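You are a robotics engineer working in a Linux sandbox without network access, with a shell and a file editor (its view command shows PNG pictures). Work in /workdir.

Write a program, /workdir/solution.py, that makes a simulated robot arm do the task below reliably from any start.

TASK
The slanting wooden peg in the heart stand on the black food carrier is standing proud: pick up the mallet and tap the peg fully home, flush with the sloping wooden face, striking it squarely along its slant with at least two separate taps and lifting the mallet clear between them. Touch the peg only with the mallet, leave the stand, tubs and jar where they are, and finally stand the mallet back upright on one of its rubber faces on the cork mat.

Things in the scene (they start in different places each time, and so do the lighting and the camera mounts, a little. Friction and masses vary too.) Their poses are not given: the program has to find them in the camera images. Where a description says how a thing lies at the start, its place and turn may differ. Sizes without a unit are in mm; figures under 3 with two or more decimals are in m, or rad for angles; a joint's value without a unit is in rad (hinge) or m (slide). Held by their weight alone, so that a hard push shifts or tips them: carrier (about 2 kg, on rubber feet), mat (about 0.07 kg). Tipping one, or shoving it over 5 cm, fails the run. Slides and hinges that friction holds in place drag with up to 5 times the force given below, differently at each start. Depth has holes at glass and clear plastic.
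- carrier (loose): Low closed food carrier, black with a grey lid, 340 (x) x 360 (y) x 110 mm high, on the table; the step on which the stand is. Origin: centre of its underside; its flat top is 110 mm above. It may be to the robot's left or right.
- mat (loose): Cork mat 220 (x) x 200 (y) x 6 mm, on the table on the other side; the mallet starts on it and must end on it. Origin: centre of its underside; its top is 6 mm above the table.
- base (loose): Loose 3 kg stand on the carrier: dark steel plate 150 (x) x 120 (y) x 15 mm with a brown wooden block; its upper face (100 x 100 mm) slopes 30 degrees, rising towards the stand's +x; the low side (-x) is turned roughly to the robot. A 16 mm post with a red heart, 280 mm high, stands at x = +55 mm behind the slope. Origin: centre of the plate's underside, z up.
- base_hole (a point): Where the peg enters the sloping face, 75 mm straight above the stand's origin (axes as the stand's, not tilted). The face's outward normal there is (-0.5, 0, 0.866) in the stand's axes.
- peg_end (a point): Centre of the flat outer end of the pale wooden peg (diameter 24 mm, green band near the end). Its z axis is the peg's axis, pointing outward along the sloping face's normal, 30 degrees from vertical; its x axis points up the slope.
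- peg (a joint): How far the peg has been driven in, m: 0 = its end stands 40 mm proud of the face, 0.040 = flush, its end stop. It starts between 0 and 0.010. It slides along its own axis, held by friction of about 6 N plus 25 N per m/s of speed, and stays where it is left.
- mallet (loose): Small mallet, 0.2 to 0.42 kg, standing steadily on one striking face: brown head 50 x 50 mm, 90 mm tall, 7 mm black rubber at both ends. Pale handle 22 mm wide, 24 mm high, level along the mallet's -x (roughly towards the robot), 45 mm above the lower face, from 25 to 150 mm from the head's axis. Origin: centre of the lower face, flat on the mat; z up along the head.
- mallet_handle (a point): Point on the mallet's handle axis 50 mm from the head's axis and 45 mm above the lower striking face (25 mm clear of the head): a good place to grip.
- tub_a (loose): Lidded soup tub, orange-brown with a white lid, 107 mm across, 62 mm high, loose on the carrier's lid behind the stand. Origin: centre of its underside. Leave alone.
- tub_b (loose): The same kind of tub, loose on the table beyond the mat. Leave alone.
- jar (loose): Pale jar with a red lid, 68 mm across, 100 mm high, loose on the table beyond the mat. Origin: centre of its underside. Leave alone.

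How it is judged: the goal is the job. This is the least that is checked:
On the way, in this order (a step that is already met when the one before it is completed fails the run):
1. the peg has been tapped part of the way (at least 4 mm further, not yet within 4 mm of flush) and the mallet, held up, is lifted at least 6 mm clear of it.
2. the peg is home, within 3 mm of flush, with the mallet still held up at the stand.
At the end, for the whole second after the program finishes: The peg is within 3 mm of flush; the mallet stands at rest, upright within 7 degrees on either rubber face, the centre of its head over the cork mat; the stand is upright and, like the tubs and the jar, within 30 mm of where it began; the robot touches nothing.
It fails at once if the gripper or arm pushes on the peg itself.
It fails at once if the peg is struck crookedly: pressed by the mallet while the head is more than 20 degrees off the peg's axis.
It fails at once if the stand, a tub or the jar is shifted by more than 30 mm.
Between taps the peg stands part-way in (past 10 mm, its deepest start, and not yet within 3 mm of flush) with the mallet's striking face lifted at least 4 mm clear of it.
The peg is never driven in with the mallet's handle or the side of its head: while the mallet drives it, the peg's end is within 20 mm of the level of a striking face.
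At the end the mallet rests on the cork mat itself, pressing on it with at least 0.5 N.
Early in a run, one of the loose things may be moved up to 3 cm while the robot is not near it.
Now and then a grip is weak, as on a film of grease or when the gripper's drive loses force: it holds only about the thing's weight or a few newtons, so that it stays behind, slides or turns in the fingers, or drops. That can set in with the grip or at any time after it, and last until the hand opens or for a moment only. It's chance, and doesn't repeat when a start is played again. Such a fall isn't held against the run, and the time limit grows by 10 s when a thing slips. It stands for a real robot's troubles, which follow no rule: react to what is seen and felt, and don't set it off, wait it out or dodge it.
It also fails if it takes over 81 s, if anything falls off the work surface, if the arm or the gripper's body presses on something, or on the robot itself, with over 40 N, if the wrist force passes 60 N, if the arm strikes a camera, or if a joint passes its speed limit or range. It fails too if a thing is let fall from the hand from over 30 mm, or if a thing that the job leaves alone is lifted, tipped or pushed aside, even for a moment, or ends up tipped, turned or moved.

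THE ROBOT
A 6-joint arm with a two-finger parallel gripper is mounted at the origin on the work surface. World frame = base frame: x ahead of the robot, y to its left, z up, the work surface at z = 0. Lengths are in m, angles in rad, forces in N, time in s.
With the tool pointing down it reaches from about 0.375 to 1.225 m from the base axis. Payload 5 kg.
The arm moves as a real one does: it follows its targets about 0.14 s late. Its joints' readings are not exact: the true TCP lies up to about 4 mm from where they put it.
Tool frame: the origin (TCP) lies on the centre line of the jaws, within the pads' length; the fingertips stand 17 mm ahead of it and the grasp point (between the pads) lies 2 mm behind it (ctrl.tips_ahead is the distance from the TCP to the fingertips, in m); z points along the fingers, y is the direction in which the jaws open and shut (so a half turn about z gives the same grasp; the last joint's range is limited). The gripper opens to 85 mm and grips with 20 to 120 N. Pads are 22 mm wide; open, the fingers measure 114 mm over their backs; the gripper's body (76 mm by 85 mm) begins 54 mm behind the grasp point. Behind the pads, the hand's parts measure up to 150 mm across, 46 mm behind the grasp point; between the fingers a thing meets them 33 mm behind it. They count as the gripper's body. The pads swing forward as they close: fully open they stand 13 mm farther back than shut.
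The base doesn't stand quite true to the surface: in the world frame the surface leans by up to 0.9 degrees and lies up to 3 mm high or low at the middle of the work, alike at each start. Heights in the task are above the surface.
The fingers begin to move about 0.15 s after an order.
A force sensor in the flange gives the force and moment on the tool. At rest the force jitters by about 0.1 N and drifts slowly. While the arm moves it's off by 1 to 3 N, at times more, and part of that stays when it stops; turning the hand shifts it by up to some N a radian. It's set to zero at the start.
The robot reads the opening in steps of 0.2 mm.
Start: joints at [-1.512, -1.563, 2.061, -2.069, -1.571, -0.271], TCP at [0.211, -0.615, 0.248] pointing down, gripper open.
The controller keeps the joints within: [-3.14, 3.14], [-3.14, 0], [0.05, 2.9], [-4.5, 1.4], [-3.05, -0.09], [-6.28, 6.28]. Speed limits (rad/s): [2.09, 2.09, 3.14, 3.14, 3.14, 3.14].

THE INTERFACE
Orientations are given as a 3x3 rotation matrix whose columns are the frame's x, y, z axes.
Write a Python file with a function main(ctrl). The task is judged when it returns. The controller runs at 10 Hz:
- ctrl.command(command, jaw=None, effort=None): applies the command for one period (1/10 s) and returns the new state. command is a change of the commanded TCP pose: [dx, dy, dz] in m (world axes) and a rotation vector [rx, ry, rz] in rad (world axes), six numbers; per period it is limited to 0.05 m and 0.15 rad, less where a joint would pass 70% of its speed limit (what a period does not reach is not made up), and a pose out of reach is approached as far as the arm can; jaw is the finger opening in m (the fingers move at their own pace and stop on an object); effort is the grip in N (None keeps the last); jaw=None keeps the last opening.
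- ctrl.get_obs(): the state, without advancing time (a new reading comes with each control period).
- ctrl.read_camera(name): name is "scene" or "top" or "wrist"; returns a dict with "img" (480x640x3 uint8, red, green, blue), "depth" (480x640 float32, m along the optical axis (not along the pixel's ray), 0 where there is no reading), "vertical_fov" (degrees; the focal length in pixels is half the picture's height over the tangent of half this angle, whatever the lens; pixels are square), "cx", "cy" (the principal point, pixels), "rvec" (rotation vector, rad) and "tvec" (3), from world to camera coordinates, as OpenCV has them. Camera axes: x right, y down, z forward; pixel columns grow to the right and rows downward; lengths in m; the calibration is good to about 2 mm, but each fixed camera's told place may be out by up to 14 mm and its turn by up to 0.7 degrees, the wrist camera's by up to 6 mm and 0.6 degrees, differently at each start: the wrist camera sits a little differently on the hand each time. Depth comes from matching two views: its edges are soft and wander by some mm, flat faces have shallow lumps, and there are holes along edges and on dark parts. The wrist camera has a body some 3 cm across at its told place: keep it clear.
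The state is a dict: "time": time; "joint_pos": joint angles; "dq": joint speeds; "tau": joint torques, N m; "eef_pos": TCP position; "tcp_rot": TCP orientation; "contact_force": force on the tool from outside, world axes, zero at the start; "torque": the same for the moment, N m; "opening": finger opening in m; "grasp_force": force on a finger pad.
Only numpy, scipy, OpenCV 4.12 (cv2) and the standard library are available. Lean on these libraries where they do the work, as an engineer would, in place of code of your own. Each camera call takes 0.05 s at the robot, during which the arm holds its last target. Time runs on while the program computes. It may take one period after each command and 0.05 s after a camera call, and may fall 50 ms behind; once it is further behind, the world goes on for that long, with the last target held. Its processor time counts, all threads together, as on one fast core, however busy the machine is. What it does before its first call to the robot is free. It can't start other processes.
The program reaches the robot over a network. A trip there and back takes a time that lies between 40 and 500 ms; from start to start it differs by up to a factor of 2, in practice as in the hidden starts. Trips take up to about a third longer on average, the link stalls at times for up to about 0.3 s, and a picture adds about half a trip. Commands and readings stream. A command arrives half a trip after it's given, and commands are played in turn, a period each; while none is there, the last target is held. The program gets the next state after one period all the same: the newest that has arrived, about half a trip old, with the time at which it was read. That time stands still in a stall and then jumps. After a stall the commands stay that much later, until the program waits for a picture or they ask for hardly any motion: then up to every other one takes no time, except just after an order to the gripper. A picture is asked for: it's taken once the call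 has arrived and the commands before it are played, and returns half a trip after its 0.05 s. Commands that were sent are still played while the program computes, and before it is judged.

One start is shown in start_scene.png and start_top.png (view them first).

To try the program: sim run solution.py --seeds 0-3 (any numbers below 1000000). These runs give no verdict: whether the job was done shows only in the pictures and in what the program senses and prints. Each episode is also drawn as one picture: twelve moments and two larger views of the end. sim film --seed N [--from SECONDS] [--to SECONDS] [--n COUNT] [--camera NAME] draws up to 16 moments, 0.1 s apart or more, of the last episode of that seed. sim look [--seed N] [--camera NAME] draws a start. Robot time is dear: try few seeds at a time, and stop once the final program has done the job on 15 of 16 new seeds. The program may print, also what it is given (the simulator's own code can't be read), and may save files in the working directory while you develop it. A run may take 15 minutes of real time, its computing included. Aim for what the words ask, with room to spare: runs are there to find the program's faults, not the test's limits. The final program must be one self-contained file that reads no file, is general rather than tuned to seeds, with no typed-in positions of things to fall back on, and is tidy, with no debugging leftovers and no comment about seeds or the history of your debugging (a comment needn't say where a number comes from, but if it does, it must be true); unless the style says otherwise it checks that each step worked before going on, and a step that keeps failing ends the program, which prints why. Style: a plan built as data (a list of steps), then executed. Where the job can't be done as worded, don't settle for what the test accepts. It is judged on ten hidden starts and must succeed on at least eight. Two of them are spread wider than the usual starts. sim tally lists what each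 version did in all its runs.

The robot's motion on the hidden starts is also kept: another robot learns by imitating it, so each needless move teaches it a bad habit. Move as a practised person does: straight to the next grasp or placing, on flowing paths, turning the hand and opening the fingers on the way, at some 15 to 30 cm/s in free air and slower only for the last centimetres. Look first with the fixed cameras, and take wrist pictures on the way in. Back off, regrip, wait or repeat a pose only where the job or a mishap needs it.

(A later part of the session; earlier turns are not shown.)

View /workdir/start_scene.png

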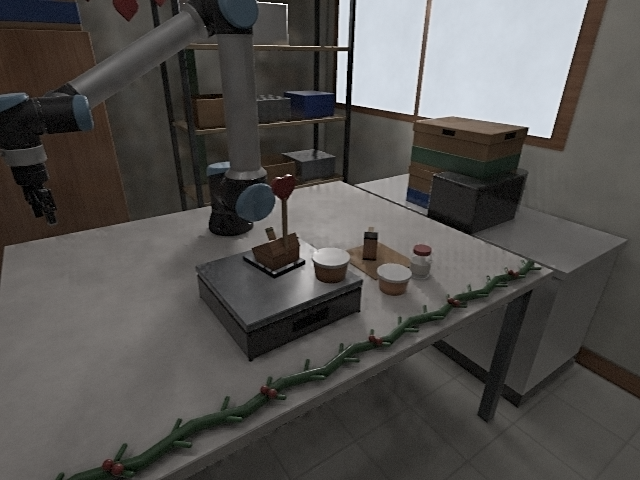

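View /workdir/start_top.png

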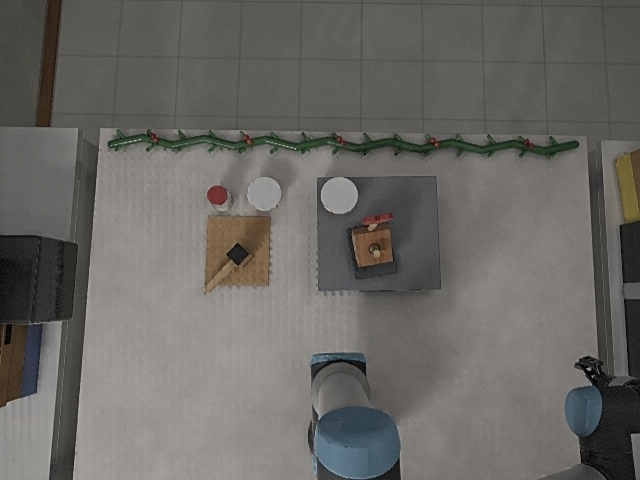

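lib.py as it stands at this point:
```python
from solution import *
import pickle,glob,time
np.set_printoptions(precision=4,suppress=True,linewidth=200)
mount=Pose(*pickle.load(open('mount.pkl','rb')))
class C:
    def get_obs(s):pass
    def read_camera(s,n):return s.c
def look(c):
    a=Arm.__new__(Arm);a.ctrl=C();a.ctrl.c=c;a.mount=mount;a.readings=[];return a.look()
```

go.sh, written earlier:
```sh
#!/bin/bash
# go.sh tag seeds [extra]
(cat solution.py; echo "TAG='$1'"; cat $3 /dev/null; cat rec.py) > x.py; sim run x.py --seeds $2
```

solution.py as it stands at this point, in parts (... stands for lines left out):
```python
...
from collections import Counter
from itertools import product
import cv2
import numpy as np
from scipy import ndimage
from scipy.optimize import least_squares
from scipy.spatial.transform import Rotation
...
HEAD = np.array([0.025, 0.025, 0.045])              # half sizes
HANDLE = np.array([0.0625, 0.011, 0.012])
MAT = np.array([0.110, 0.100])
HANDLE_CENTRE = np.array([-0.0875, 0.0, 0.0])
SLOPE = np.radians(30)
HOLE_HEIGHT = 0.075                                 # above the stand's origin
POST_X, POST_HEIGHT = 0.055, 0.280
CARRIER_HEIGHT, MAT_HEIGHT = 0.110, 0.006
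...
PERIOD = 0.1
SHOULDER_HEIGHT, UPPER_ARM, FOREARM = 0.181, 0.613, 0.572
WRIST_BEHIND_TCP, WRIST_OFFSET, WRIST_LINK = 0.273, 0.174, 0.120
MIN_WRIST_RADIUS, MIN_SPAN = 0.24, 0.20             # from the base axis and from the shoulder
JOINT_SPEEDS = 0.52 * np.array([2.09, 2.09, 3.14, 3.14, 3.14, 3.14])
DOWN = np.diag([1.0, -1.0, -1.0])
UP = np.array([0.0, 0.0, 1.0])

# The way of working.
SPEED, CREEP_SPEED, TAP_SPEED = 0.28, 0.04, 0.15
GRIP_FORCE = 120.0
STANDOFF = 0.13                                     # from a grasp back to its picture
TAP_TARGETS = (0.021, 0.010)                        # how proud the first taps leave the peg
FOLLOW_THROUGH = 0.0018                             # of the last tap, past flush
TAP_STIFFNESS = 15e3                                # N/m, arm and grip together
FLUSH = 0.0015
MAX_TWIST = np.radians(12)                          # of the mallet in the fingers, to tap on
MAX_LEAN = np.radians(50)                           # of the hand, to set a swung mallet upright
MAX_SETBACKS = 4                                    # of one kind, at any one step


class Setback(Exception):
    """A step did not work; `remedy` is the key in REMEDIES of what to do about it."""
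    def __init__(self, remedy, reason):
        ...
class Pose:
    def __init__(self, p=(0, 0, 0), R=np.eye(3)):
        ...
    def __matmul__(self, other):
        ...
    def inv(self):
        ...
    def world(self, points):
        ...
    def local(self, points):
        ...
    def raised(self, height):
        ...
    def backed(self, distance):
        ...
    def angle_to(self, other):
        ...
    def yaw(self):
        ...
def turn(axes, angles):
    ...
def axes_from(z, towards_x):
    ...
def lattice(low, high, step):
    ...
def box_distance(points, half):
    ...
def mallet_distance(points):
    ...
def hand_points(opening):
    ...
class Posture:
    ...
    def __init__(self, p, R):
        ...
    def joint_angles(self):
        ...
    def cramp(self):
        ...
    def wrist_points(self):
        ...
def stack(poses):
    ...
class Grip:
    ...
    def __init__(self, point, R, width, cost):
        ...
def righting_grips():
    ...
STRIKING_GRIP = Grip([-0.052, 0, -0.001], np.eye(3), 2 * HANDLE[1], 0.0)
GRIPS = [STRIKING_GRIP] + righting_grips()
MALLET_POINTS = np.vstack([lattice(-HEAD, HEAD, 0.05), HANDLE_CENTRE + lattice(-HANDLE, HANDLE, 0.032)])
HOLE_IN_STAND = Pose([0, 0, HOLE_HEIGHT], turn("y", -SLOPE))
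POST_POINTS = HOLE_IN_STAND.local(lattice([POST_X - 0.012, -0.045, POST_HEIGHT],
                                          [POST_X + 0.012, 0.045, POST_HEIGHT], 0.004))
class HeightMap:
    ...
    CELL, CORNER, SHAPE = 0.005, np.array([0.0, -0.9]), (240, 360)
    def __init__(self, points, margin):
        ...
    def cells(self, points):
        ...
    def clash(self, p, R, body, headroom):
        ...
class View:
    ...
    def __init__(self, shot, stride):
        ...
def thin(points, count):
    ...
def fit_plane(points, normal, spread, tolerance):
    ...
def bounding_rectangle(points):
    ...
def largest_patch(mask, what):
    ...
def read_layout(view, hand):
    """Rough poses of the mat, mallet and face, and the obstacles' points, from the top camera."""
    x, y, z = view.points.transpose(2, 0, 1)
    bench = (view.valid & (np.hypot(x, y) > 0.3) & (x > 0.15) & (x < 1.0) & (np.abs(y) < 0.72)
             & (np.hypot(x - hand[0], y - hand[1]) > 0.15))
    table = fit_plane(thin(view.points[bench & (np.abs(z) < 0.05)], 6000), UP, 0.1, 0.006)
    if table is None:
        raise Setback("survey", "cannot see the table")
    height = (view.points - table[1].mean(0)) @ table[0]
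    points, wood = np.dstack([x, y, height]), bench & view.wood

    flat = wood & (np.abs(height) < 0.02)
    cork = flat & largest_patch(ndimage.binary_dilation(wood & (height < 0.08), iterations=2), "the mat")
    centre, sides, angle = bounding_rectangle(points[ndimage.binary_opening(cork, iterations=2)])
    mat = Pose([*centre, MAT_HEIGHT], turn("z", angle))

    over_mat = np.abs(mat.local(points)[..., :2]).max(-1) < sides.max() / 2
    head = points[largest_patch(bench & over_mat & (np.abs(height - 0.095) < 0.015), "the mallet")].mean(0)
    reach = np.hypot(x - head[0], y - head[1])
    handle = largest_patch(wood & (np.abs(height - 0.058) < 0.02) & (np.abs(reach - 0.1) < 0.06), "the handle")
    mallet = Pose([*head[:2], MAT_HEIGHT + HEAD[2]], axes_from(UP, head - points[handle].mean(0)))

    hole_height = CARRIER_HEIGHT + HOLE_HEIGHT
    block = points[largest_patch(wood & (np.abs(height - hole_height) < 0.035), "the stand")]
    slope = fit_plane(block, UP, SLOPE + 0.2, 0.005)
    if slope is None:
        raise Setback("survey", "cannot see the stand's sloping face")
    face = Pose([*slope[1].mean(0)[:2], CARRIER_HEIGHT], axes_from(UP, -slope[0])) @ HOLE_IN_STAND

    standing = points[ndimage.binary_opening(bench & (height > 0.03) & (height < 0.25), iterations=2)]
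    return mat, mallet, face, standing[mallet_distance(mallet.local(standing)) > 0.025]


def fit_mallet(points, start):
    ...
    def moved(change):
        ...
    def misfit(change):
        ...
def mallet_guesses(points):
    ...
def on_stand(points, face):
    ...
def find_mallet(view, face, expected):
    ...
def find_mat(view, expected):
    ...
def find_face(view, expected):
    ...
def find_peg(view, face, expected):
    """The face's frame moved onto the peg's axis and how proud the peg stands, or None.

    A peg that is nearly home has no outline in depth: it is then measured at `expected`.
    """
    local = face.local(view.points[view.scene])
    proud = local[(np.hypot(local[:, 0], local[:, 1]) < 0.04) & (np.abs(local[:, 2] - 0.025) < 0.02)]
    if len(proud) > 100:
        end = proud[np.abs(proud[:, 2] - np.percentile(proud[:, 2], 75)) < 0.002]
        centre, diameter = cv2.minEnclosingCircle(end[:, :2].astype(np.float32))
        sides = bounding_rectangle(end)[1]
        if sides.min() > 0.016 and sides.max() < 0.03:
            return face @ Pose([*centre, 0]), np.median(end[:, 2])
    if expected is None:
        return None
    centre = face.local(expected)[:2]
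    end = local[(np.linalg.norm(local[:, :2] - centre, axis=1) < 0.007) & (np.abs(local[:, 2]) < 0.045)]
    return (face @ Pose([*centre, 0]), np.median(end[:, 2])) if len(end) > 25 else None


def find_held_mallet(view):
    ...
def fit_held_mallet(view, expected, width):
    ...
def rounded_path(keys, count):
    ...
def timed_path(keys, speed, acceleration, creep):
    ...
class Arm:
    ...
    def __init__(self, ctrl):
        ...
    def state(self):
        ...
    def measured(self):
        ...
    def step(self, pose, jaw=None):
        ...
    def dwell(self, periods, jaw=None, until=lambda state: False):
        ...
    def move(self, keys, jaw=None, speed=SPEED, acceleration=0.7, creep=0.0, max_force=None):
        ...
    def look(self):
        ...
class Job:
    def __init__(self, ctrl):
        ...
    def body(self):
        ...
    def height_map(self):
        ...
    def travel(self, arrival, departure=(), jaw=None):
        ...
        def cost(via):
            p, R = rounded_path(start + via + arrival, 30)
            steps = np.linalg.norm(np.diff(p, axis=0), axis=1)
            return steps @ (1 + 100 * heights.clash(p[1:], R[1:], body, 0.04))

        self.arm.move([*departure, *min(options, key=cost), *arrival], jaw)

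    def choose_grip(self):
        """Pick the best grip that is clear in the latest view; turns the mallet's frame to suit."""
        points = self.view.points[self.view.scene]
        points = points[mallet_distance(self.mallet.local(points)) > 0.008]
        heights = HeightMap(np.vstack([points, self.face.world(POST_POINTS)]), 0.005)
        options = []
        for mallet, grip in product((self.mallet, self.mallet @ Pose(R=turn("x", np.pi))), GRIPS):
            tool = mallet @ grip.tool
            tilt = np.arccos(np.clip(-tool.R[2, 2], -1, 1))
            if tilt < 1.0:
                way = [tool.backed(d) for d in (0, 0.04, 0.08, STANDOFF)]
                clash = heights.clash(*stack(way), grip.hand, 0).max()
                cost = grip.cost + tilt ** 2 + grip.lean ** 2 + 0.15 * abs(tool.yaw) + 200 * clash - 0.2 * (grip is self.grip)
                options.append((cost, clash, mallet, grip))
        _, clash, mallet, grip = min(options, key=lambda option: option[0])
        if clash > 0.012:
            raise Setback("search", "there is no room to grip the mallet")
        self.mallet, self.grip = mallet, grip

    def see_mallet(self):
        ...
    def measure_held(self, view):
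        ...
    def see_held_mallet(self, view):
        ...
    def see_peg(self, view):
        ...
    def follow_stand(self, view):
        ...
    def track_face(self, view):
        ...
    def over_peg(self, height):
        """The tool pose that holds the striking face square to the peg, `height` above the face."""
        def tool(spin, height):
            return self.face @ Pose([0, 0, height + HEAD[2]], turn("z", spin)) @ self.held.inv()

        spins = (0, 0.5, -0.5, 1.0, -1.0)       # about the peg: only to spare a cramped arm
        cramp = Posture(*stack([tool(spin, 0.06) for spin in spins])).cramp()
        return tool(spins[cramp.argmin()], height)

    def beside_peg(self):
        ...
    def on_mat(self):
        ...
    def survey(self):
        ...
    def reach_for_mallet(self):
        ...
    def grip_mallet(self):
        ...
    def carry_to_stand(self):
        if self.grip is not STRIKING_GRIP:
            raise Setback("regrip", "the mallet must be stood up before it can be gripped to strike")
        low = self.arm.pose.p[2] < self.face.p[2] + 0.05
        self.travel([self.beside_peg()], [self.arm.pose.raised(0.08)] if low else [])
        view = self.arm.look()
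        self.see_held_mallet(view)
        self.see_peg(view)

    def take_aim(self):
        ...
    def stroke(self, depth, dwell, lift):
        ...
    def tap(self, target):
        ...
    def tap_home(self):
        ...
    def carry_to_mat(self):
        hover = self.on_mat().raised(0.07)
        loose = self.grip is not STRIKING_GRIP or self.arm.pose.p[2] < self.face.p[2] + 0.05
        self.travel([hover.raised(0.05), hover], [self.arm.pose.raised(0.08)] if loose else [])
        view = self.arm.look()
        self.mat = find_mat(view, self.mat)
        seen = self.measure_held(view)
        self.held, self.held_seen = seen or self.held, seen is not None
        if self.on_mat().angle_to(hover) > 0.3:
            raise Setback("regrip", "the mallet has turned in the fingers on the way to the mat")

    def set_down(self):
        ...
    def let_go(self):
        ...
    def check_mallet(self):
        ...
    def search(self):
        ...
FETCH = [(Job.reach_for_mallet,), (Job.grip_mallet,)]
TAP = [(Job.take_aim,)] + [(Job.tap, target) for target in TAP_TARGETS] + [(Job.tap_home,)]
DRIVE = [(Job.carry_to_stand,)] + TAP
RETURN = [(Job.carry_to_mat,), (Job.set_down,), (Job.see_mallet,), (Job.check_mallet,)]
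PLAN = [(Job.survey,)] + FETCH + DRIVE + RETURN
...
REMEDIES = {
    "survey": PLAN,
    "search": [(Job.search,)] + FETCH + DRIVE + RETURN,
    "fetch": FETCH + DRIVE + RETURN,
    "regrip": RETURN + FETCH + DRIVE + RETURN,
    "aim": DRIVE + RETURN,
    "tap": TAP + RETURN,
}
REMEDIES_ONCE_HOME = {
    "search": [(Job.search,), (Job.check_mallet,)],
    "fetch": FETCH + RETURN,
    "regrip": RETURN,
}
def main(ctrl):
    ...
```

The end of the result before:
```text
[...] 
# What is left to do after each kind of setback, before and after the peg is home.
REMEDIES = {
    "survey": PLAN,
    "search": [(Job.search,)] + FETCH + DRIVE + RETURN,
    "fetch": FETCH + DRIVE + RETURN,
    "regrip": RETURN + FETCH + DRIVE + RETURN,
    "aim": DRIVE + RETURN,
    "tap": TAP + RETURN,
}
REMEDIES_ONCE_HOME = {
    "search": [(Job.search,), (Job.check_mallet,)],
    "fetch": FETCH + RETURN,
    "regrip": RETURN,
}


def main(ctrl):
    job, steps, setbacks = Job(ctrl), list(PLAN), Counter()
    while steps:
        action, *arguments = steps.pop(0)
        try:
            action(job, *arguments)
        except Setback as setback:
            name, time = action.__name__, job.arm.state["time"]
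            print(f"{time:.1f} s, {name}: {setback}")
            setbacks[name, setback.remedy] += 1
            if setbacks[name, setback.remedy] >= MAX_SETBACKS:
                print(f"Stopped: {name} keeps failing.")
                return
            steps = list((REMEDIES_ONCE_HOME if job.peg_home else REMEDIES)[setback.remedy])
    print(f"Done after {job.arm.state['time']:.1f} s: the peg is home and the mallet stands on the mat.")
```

```bash
cd /workdir; python3 - <<'E'
s=open('solution.py').read()
def rep(a,b):
    global s
    assert s.count(a)==1,a
    s=s.replace(a,b)
rep('''        low = self.arm.pose.p[2] < self.face.p[2] + 0.05
        self.travel([self.beside_peg()], [self.arm.pose.raised(0.08)] if low else [])
''','''        self.travel([self.beside_peg()], self.lift_off())
''')
rep('''        loose = self.grip is not STRIKING_GRIP or self.arm.pose.p[2] < self.face.p[2] + 0.05
        self.travel([hover.raised(0.05), hover], [self.arm.pose.raised(0.08)] if loose else [])
''','''        self.travel([hover.raised(0.05), hover], self.lift_off())
''')
rep('''    def choose_grip(self):''','''    def lift_off(self):
        """The start of a carry: upward, unless the mallet is already well above the peg."""
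        return [self.arm.pose.raised(0.08)] if self.arm.pose.p[2] < self.face.p[2] + 0.09 else []

    def choose_grip(self):''')
rep("FLUSH = 0.0015\n","FLUSH = 0.0018                                      # as seen; a flush peg reads up to 1 mm\n")
rep('''                cost = grip.cost + tilt ** 2 + grip.lean ** 2 + 0.15 * abs(tool.yaw) + 200 * clash - 0.2 * (grip is self.grip)
                options.append((cost, clash, mallet, grip))
        _, clash, mallet, grip = min(options, key=lambda option: option[0])
        if clash > 0.012:
            raise Setback("search", "there is no room to grip the mallet")
        self.mallet, self.grip = mallet, grip
''','''                awkward = tilt ** 2 + grip.lean ** 2 + 0.15 * abs(tool.yaw) + 0.2 * (grip is not self.grip)
                if clash < 0.012:
                    options.append((grip.cost + awkward + 200 * clash, mallet, grip))
        if not options:
            raise Setback("search", "there is no room to grip the mallet")
        _, self.mallet, self.grip = min(options, key=lambda option: option[0])
''')
rep('''    centre, sides, angle = bounding_rectangle(points[ndimage.binary_opening(cork, iterations=2)])
''','''    cork = points[ndimage.binary_opening(cork, iterations=2)]
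    if len(cork) < 500:
        raise Setback("survey", "too little of the mat shows")
    centre, _, angle = bounding_rectangle(cork)
''')
rep("np.abs(mat.local(points)[..., :2]).max(-1) < sides.max() / 2","np.all(np.abs(mat.local(points)[..., :2]) < MAT, axis=-1)")
rep("centre, diameter = cv2","centre, _ = cv2")
rep("a flush peg reads up to 1 mm","a flush peg reads up to about 1 mm")
open('solution.py','w').write(s)
E
cat > t10.py <<'E'
from lib import *
import sys
for f in sorted(glob.glob(sys.argv[1])):
    log,pics=pickle.load(open(f,'rb'));mat,m,face,ob=read_layout(View(pics[1][2],1),pics[0][3]['eef_pos'])
    if len(pics)!=10:continue
    v=look(pics[3][2]);F,h=find_peg(v,find_face(v,face),None);v2=look(pics[7][2]);F2=find_face(v2,F)
    print(f,'stand slid %.1f mm'%(-2e3*F.local(F2.p)[2]),'proud0 %.0f'%(h*1e3),(F.p-face.p).round(3),round(F.yaw-face.yaw,2))
E
python3 t10.py 'data/r[ei]*'; awk 'length>120' solution.py; python3 -m pyflakes solution.py 2>&1 | head
```

```bash
cd /workdir; ./go.sh n 100-103
```

```text
data/re1_62717.pkl stand slid 5.0 mm proud0 39 [ 0.007  0.004 -0.005] 0.02
data/re3_64418.pkl stand slid 6.7 mm proud0 39 [-0.018 -0.015  0.003] 0.06
data/ri1_57803.pkl stand slid 3.3 mm proud0 32 [-0.003  0.009  0.003] 0.09
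        shoulder = np.arctan2(self.rise, self.out) + np.arctan2(FOREARM * np.sin(elbow), UPPER_ARM + FOREARM * np.cos(elbow))
    near = (np.linalg.norm(points[:, :2] - expected.p[:2], axis=1) < 0.12) & (np.abs(points[:, 2] - expected.p[2]) < 0.035)
```

```text
seed 100: ran (17.32 s, 0.18 s of it while the program computed)
  peaks (forces smoothed over 0.04 s; joint_speed as a share of its limit): {'wrist_N': 15.31, 'joint_speed': 0.42}
  printed:
    tapped with 14 N to about 22 mm proud
    tapped with 13 N to about 11 mm proud
    tapped with 20 N; the peg is seen 0.2 mm proud
    the mallet leans 0.5 degrees, 1 mm from the mat's middle
    Done after 16.0 s: the peg is home and the mallet stands on the mat.
    data/rn_22954.pkl
seed 101: ran (19.94 s, 0.18 s of it while the program computed)
  peaks (forces smoothed over 0.04 s; joint_speed as a share of its limit): {'wrist_N': 19.84, 'joint_speed': 0.32}
  printed:
    tapped with 7 N to about 21 mm proud
    tapped with 7 N to about 10 mm proud
    tapped with 24 N; the peg is seen 1.0 mm proud
    the mallet leans 0.6 degrees, 3 mm from the mat's middle
    Done after 18.6 s: the peg is home and the mallet stands on the mat.
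    data/rn_52846.pkl
seed 102: ran (17.57 s, 0.2 s of it while the program computed)
  peaks (forces smoothed over 0.04 s; joint_speed as a share of its limit): {'wrist_N': 20.06, 'joint_speed': 0.49}
  printed:
    tapped with 13 N to about 21 mm proud
    tapped with 13 N to about 10 mm proud
    tapped with 23 N; the peg is seen 0.6 mm proud
    the mallet leans 0.7 degrees, 1 mm from the mat's middle
    Done after 16.2 s: the peg is home and the mallet stands on the mat.
    data/rn_52598.pkl
seed 103: ran (20.12 s, 0.21 s of it while the program computed)
  peaks (forces smoothed over 0.04 s; joint_speed as a share of its limit): {'wrist_N': 22.23, 'joint_speed': 0.45}
  printed:
    tapped with 13 N to about 22 mm proud
    tapped with 13 N to about 11 mm proud
    tapped with 24 N; the peg is seen 0.5 mm proud
    the mallet leans 0.5 degrees, 4 mm from the mat's middle
    Done after 18.8 s: the peg is home and the mallet stands on the mat.
    data/rn_67659.pkl
seed 100 drawn, picture: /workdir/pics/film_42_100.png
seed 101 drawn, picture: /workdir/pics/film_42_101.png
seed 102 drawn, picture: /workdir/pics/film_42_102.png
seed 103 drawn, picture: /workdir/pics/film_42_103.png
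4 run
```

```bash
cd /workdir; cat > t11.py <<'E'
from lib import *
import sys
for f in sorted(glob.glob(sys.argv[1])):
    log,pics=pickle.load(open(f,'rb'));mat,m,face,ob=read_layout(View(pics[1][2],1),pics[0][3]['eef_pos'])
    if len(pics)!=10:continue
    v=look(pics[3][2]);F,h=find_peg(v,find_face(v,face),None);o=[]
    for k in range(3,8):
        v=look(pics[k][2]);L=F.local(v.points[v.scene]);L=L[(abs(L[:,:2]).max(1)<.045)&(abs(L[:,2])<.008)];o.append(-2e3*np.median(L[:,2]))
    print(f,'taps 1,2,3 slide',np.round([o[2]-o[1],o[3]-o[2],o[4]-o[0]-o[3]+o[1]],1),'total %.1f'%o[4])
E
python3 t11.py 'data/r[ceinp]*'
cat > ex.py <<'E'
_o=Job.over_peg
def _op(self,height):
    p=_o(self,height);return Pose(p.p+self.face.R[:,0]*0.12*(min(height,.05)-.015),p.R)
Job.over_peg=_op
E
./go.sh p 13,103 ex.py | grep -v drawn; python3 t11.py 'data/rp*'
```

```text
data/rc_21410.pkl taps 1,2,3 slide [0.6 0.8 1.7] total 3.0
data/rc_42552.pkl taps 1,2,3 slide [1.2 1.4 1.4] total 3.9
data/rc_50712.pkl taps 1,2,3 slide [0.8 1.3 1.4] total 3.5
data/rc_56549.pkl taps 1,2,3 slide [0.4 0.5 1.8] total 2.5
data/re1_62717.pkl taps 1,2,3 slide [1.  1.6 2.6] total 5.0
data/re3_64418.pkl taps 1,2,3 slide [1.3 1.  4.5] total 6.7
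data/ri1_57803.pkl taps 1,2,3 slide [0.4 0.9 2.1] total 3.2
data/rn_22954.pkl taps 1,2,3 slide [1.1 1.5 1.2] total 3.7
data/rn_52598.pkl taps 1,2,3 slide [0.3 0.8 1. ] total 2.0
data/rn_52846.pkl taps 1,2,3 slide [-0.1  0.   2.1] total 2.0
data/rn_67659.pkl taps 1,2,3 slide [2.1 1.2 4.4] total 7.6
seed 13: ran (20.69 s, 0.2 s of it while the program computed)
  peaks (forces smoothed over 0.04 s; joint_speed as a share of its limit): {'wrist_N': 27.36, 'joint_speed': 0.4}
  printed:
    tapped with 13 N to about 21 mm proud
    tapped with 14 N to about 10 mm proud
    tapped with 28 N; the peg is seen 0.4 mm proud
    the mallet leans 1.6 degrees, 1 mm from the mat's middle
    Done after 19.3 s: the peg is home and the mallet stands on the mat.
    data/rp_64418.pkl
seed 103: ran (20.09 s, 0.07 s of it while the program computed)
  peaks (forces smoothed over 0.04 s; joint_speed as a share of its limit): {'wrist_N': 26.03, 'joint_speed': 0.46}
  printed:
    tapped with 13 N to about 21 mm proud
    tapped with 14 N to about 10 mm proud
    tapped with 29 N; the peg is seen 0.6 mm proud
    the mallet leans 0.2 degrees, 3 mm from the mat's middle
    Done after 18.7 s: the peg is home and the mallet stands on the mat.
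    data/rp_67659.pkl
2 run
data/rp_64418.pkl taps 1,2,3 slide [0.4 0.  3. ] total 3.3
data/rp_67659.pkl taps 1,2,3 slide [1.  0.3 3.1] total 4.3
```

```bash
cd /workdir; python3 - <<'E'
s=open('solution.py').read()
def rep(a,b):
    global s
    assert s.count(a)==1,a
    s=s.replace(a,b)
rep('''        """The tool pose that holds the striking face square to the peg, `height` above the face."""
        def tool(spin, height):
            return self.face @ Pose([0, 0, height + HEAD[2]], turn("z", spin)) @ self.held.inv()
''','''        """The tool pose that holds the striking face square to the peg, `height` above the face.

        Under load the head springs up the slope and would drag the stand along, so the hand
        draws a little down the slope as it goes in.
        """
        def tool(spin, height):
            head = Pose([DRAW * (height - 0.015), 0, height + HEAD[2]], turn("z", spin))
            return self.face @ head @ self.held.inv()
''')
rep("FOLLOW_THROUGH = 0.0018 ","FOLLOW_THROUGH = 0.0013 ")
rep("TAP_STIFFNESS =","DRAW = 0.07                                         # down the slope, per m of stroke\nTAP_STIFFNESS =")
rep('''        shoulder = np.arctan2(self.rise, self.out) + np.arctan2(FOREARM * np.sin(elbow), UPPER_ARM + FOREARM * np.cos(elbow))
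''','''        shoulder = (np.arctan2(self.rise, self.out)
                    + np.arctan2(FOREARM * np.sin(elbow), UPPER_ARM + FOREARM * np.cos(elbow)))
''')
rep('''    near = (np.linalg.norm(points[:, :2] - expected.p[:2], axis=1) < 0.12) & (np.abs(points[:, 2] - expected.p[2]) < 0.035)
''','''    offset = points - expected.p
    near = (np.linalg.norm(offset[:, :2], axis=1) < 0.12) & (np.abs(offset[:, 2]) < 0.035)
''')
open('solution.py','w').write(s)
E
sim run solution.py --seeds 200-207
```

```text
seed 200: ran (18.47 s, 0.18 s of it while the program computed)
  peaks (forces smoothed over 0.04 s; joint_speed as a share of its limit): {'wrist_N': 23.1, 'joint_speed': 0.41}
  printed:
    tapped with 13 N to about 21 mm proud
    tapped with 13 N to about 10 mm proud
    tapped with 26 N; the peg is seen 0.9 mm proud
    the mallet leans 0.6 degrees, 1 mm from the mat's middle
    Done after 17.1 s: the peg is home and the mallet stands on the mat.
seed 201: ran (18.75 s, 0.15 s of it while the program computed)
  peaks (forces smoothed over 0.04 s; joint_speed as a share of its limit): {'wrist_N': 16.02, 'joint_speed': 0.37}
  printed:
    tapped with 13 N to about 21 mm proud
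    tapped with 14 N to about 10 mm proud
    tapped with 19 N; the peg is seen 0.5 mm proud
    the mallet leans 0.6 degrees, 2 mm from the mat's middle
    Done after 17.4 s: the peg is home and the mallet stands on the mat.
seed 202: ran (18.34 s, 0.16 s of it while the program computed)
  peaks (forces smoothed over 0.04 s; joint_speed as a share of its limit): {'wrist_N': 19.64, 'joint_speed': 0.4}
  printed:
    tapped with 13 N to about 21 mm proud
    tapped with 14 N to about 10 mm proud
    tapped with 23 N; the peg is seen 0.7 mm proud
    the mallet leans 0.6 degrees, 1 mm from the mat's middle
    Done after 17.0 s: the peg is home and the mallet stands on the mat.
seed 203: ran (17.99 s, 0.14 s of it while the program computed)
  peaks (forces smoothed over 0.04 s; joint_speed as a share of its limit): {'wrist_N': 21.78, 'joint_speed': 0.46}
  printed:
    tapped with 13 N to about 21 mm proud
    tapped with 14 N to about 10 mm proud
    tapped with 27 N; the peg is seen 0.8 mm proud
    the mallet leans 1.1 degrees, 1 mm from the mat's middle
    Done after 16.6 s: the peg is home and the mallet stands on the mat.
seed 204: ran (18.31 s, 0.12 s of it while the program computed)
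  peaks (forces smoothed over 0.04 s; joint_speed as a share of its limit): {'wrist_N': 24.45, 'joint_speed': 0.35}
  printed:
    tapped with 13 N to about 21 mm proud
    tapped with 15 N to about 10 mm proud
    tapped with 27 N; the peg is seen 0.6 mm proud
    the mallet leans 0.4 degrees, 2 mm from the mat's middle
    Done after 16.9 s: the peg is home and the mallet stands on the mat.
seed 205: ran (17.25 s, 0.12 s of it while the program computed)
  peaks (forces smoothed over 0.04 s; joint_speed as a share of its limit): {'wrist_N': 14.24, 'joint_speed': 0.4}
  printed:
    tapped with 12 N to about 21 mm proud
    tapped with 13 N to about 11 mm proud
    tapped with 20 N; the peg is seen 0.7 mm proud
    the mallet leans 0.4 degrees, 2 mm from the mat's middle
    Done after 15.9 s: the peg is home and the mallet stands on the mat.
seed 206: ran (18.26 s, 0.16 s of it while the program computed)
  peaks (forces smoothed over 0.04 s; joint_speed as a share of its limit): {'wrist_N': 18.42, 'joint_speed': 0.28}
  printed:
    tapped with 8 N to about 21 mm proud
    tapped with 7 N to about 10 mm proud
    tapped with 23 N; the peg is seen 0.9 mm proud
    the mallet leans 0.4 degrees, 0 mm from the mat's middle
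    Done after 16.9 s: the peg is home and the mallet stands on the mat.
seed 207: ran (17.4 s)
  peaks (forces smoothed over 0.04 s; joint_speed as a share of its limit): {'wrist_N': 19.86, 'joint_speed': 0.34}
  printed:
    tapped with 13 N to about 21 mm proud
    tapped with 14 N to about 10 mm proud
    tapped with 23 N; the peg is seen 0.4 mm proud
    the mallet leans 0.4 degrees, 2 mm from the mat's middle
    Done after 16.0 s: the peg is home and the mallet stands on the mat.
seed 200 drawn, picture: /workdir/pics/film_52_200.png
seed 201 drawn, picture: /workdir/pics/film_52_201.png
seed 202 drawn, picture: /workdir/pics/film_52_202.png
seed 203 drawn, picture: /workdir/pics/film_52_203.png
seed 204 drawn, picture: /workdir/pics/film_52_204.png
seed 205 drawn, picture: /workdir/pics/film_52_205.png
seed 206 drawn, picture: /workdir/pics/film_52_206.png
seed 207 drawn, picture: /workdir/pics/film_52_207.png
8 run
```

```bash
cd /workdir; sim run solution.py --seeds 208-215 | grep -v drawn; python3 - <<'E'
import cv2,glob,numpy as np
o=[]
for s in range(200,216):
    im=cv2.imread(sorted(glob.glob('pics/film_*_%d.png'%s))[-1]);e=im[675:]
    o.append(np.hstack([cv2.resize(e[:,:600],(300,225)),cv2.resize(e[100:325,720:1100],(380,225))]))
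o+=[o[0]*0]*2
cv2.imwrite('a.png',np.vstack([np.hstack(o[i:i+3]) for i in range(0,18,3)]))
E
```

View /workdir/a.png

```text
seed 208: ran (21.71 s, 0.15 s of it while the program computed)
  peaks (forces smoothed over 0.04 s; joint_speed as a share of its limit): {'wrist_N': 20.21, 'joint_speed': 0.45}
  printed:
    5.4 s, carry_to_stand: the mallet slipped out of the fingers
    tapped with 11 N to about 21 mm proud
    tapped with 14 N to about 10 mm proud
    tapped with 27 N; the peg is seen 0.7 mm proud
    the mallet leans 0.7 degrees, 2 mm from the mat's middle
    Done after 20.3 s: the peg is home and the mallet stands on the mat.
seed 209: ran (19.51 s, 0.07 s of it while the program computed)
  peaks (forces smoothed over 0.04 s; joint_speed as a share of its limit): {'wrist_N': 19.0, 'joint_speed': 0.41}
  printed:
    tapped with 12 N to about 21 mm proud
    tapped with 14 N to about 10 mm proud
    tapped with 23 N; the peg is seen 0.7 mm proud
    the mallet leans 0.6 degrees, 2 mm from the mat's middle
    Done after 18.2 s: the peg is home and the mallet stands on the mat.
seed 210: ran (20.32 s, 0.06 s of it while the program computed)
  peaks (forces smoothed over 0.04 s; joint_speed as a share of its limit): {'wrist_N': 18.25, 'joint_speed': 0.37}
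  printed:
    tapped with 11 N to about 21 mm proud
    tapped with 10 N to about 10 mm proud
    tapped with 23 N; the peg is seen 0.8 mm proud
    the mallet leans 0.9 degrees, 2 mm from the mat's middle
    Done after 18.9 s: the peg is home and the mallet stands on the mat.
seed 211: ran (17.78 s, 0.05 s of it while the program computed)
  peaks (forces smoothed over 0.04 s; joint_speed as a share of its limit): {'wrist_N': 18.86, 'joint_speed': 0.39}
  printed:
    tapped with 12 N to about 21 mm proud
    tapped with 14 N to about 10 mm proud
    tapped with 23 N; the peg is seen 0.8 mm proud
    the mallet leans 0.8 degrees, 1 mm from the mat's middle
    Done after 16.4 s: the peg is home and the mallet stands on the mat.
seed 212: ran (20.37 s, 0.17 s of it while the program computed)
  peaks (forces smoothed over 0.04 s; joint_speed as a share of its limit): {'wrist_N': 17.09, 'joint_speed': 0.43}
  printed:
    tapped with 12 N to about 22 mm proud
    tapped with 15 N to about 10 mm proud
    tapped with 19 N; the peg is seen 0.5 mm proud
    the mallet leans 0.3 degrees, 1 mm from the mat's middle
    Done after 19.0 s: the peg is home and the mallet stands on the mat.
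seed 213: ran (20.06 s, 0.05 s of it while the program computed)
  peaks (forces smoothed over 0.04 s; joint_speed as a share of its limit): {'wrist_N': 18.84, 'joint_speed': 0.39}
  printed:
    tapped with 13 N to about 21 mm proud
    tapped with 12 N to about 10 mm proud
    tapped with 20 N; the peg is seen 0.9 mm proud
    the mallet leans 0.6 degrees, 1 mm from the mat's middle
    Done after 18.7 s: the peg is home and the mallet stands on the mat.
seed 214: ran (17.46 s, 0.06 s of it while the program computed)
  peaks (forces smoothed over 0.04 s; joint_speed as a share of its limit): {'wrist_N': 17.11, 'joint_speed': 0.4}
  printed:
    tapped with 7 N to about 21 mm proud
    tapped with 10 N to about 10 mm proud
    tapped with 19 N; the peg is seen 0.6 mm proud
    the mallet leans 1.0 degrees, 1 mm from the mat's middle
    Done after 16.1 s: the peg is home and the mallet stands on the mat.
seed 215: ran (19.14 s, 0.05 s of it while the program computed)
  peaks (forces smoothed over 0.04 s; joint_speed as a share of its limit): {'wrist_N': 21.65, 'joint_speed': 0.46}
  printed:
    tapped with 13 N to about 21 mm proud
    tapped with 15 N to about 10 mm proud
    tapped with 26 N; the peg is seen 0.6 mm proud
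    the mallet leans 0.4 degrees, 3 mm from the mat's middle
    Done after 17.8 s: the peg is home and the mallet stands on the mat.
8 run
```

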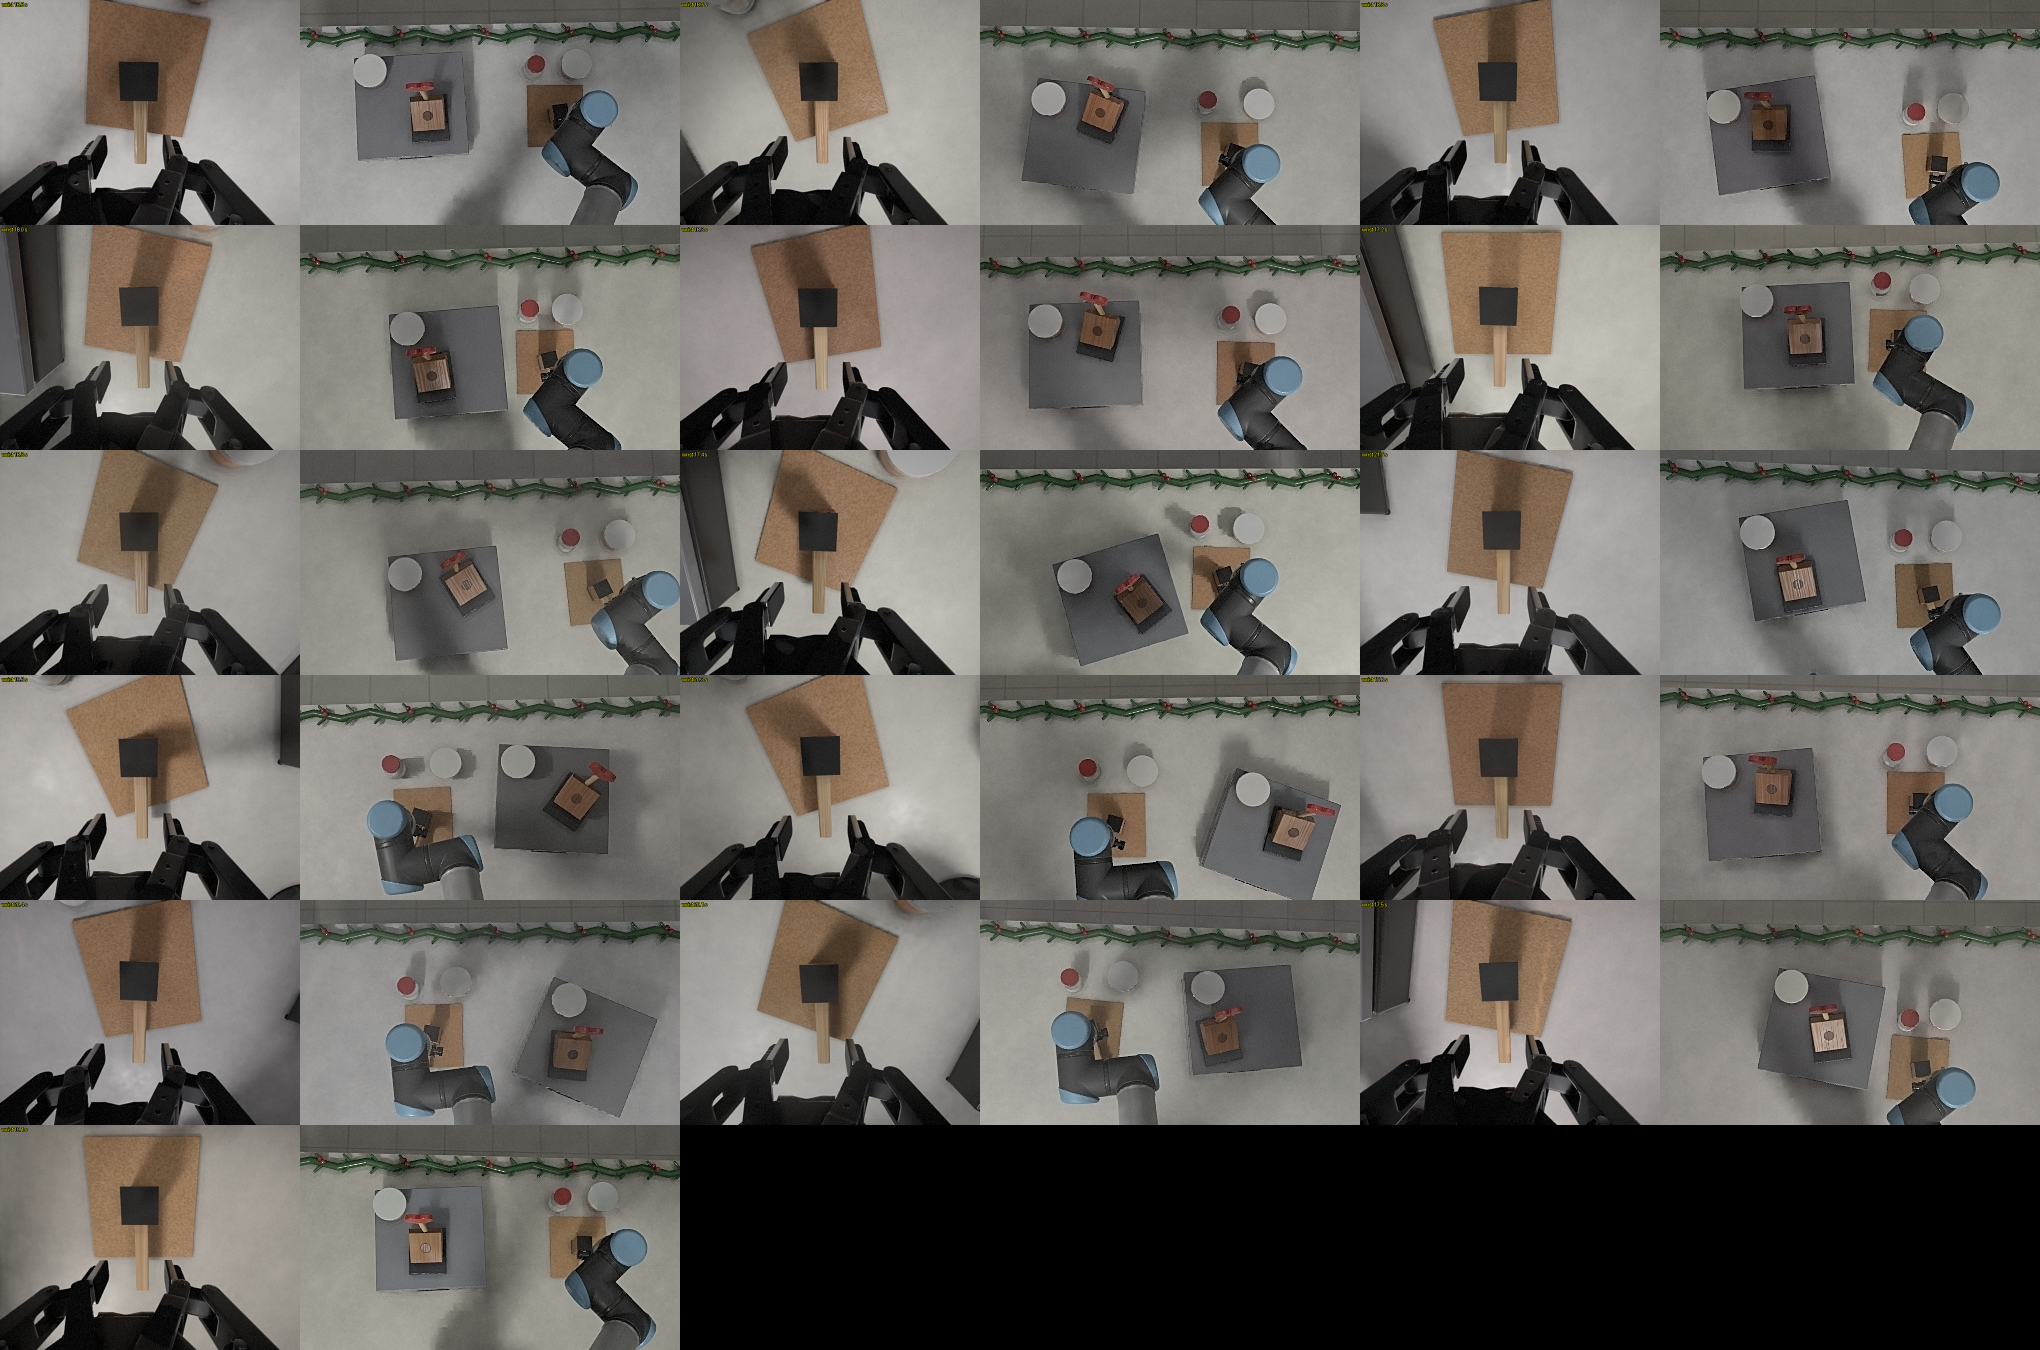

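```bash
cd /workdir; python3 - <<'E'
import cv2,numpy as np
im=cv2.blur(cv2.imread('a.png'),(3,3)).astype(float)
for n,(x,y) in {208:(1798,585),214:(1829,1037),215:(426,1247),206:(466,584),203:(432,377)}.items():
    p=im[y-12:y+12,x-12:x+12];k=(p[...,2]-p[...,0])/p[...,2];print(n,np.percentile(k,[10,50]).round(2),(k>.16).mean().round(2))
E
sim tally | tail -8; grep -n -i 'seed\|debug\|open(' solution.py; mkdir -p dev; mv *.py *.sh *.pkl a.png b.png c.png data dev/ 2>/dev/null; mv dev/solution.py .; ls
```

```text
208 [0.2  0.25] 0.95
214 [0.18 0.2 ] 1.0
215 [0.3 0.4] 1.0
206 [0.24 0.29] 1.0
203 [0.23 0.32] 1.0
version 23, x.py: 1 runs, on seeds 25; peak wrist force 19 N, highest fall 0 mm, largest shift of a thing to be left alone 4 mm
version 24, x.py: 1 runs, on seeds 26; peak wrist force 10 N, highest fall 0 mm, largest shift of a thing to be left alone 4 mm
version 25, x.py: 1 runs, on seeds 25; peak wrist force 18 N, highest fall 0 mm, largest shift of a thing to be left alone 4 mm
version 26, x.py: 1 runs, on seeds 26; peak wrist force 16 N, highest fall 1 mm, largest shift of a thing to be left alone 4 mm
version 27, x.py: 1 runs, on seeds 26; peak wrist force 16 N, highest fall 1 mm, largest shift of a thing to be left alone 5 mm
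version 28, x.py: 4 runs, on seeds 100-103; peak wrist force 22 N, highest fall 0 mm, largest shift of a thing to be left alone 6 mm
version 29, x.py: 2 runs, on seeds 13,103; peak wrist force 27 N, highest fall 0 mm, largest shift of a thing to be left alone 3 mm
version 30, solution.py as it stands: 16 runs, on seeds 200-215; peak wrist force 24 N, highest fall 0 mm, largest shift of a thing to be left alone 3 mm
dev
pics
solution.py
start_scene.png
start_top.png
```

```bash
cd /workdir; sim tally | cut -c1-230
```

```text
versions 1-18: 29 runs
version 19, x.py: 1 runs, on seeds 21; peak wrist force 17 N, highest fall 0 mm, largest shift of a thing to be left alone 2 mm
version 20, x.py: 1 runs, on seeds 22; peak wrist force 22 N, highest fall 91 mm, largest shift of a thing to be left alone 4 mm
version 21, x.py: 1 runs, on seeds 23; peak wrist force 30 N, highest fall 126 mm, largest shift of a thing to be left alone 3 mm
version 22, x.py: 1 runs, on seeds 24; peak wrist force 19 N, highest fall 0 mm, largest shift of a thing to be left alone 4 mm
version 23, x.py: 1 runs, on seeds 25; peak wrist force 19 N, highest fall 0 mm, largest shift of a thing to be left alone 4 mm
version 24, x.py: 1 runs, on seeds 26; peak wrist force 10 N, highest fall 0 mm, largest shift of a thing to be left alone 4 mm
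version 25, x.py: 1 runs, on seeds 25; peak wrist force 18 N, highest fall 0 mm, largest shift of a thing to be left alone 4 mm
version 26, x.py: 1 runs, on seeds 26; peak wrist force 16 N, highest fall 1 mm, largest shift of a thing to be left alone 4 mm
version 27, x.py: 1 runs, on seeds 26; peak wrist force 16 N, highest fall 1 mm, largest shift of a thing to be left alone 5 mm
version 28, x.py: 4 runs, on seeds 100-103; peak wrist force 22 N, highest fall 0 mm, largest shift of a thing to be left alone 6 mm
version 29, x.py: 2 runs, on seeds 13,103; peak wrist force 27 N, highest fall 0 mm, largest shift of a thing to be left alone 3 mm
version 30, solution.py as it stands: 16 runs, on seeds 200-215; peak wrist force 24 N, highest fall 0 mm, largest shift of a thing to be left alone 3 mm
```

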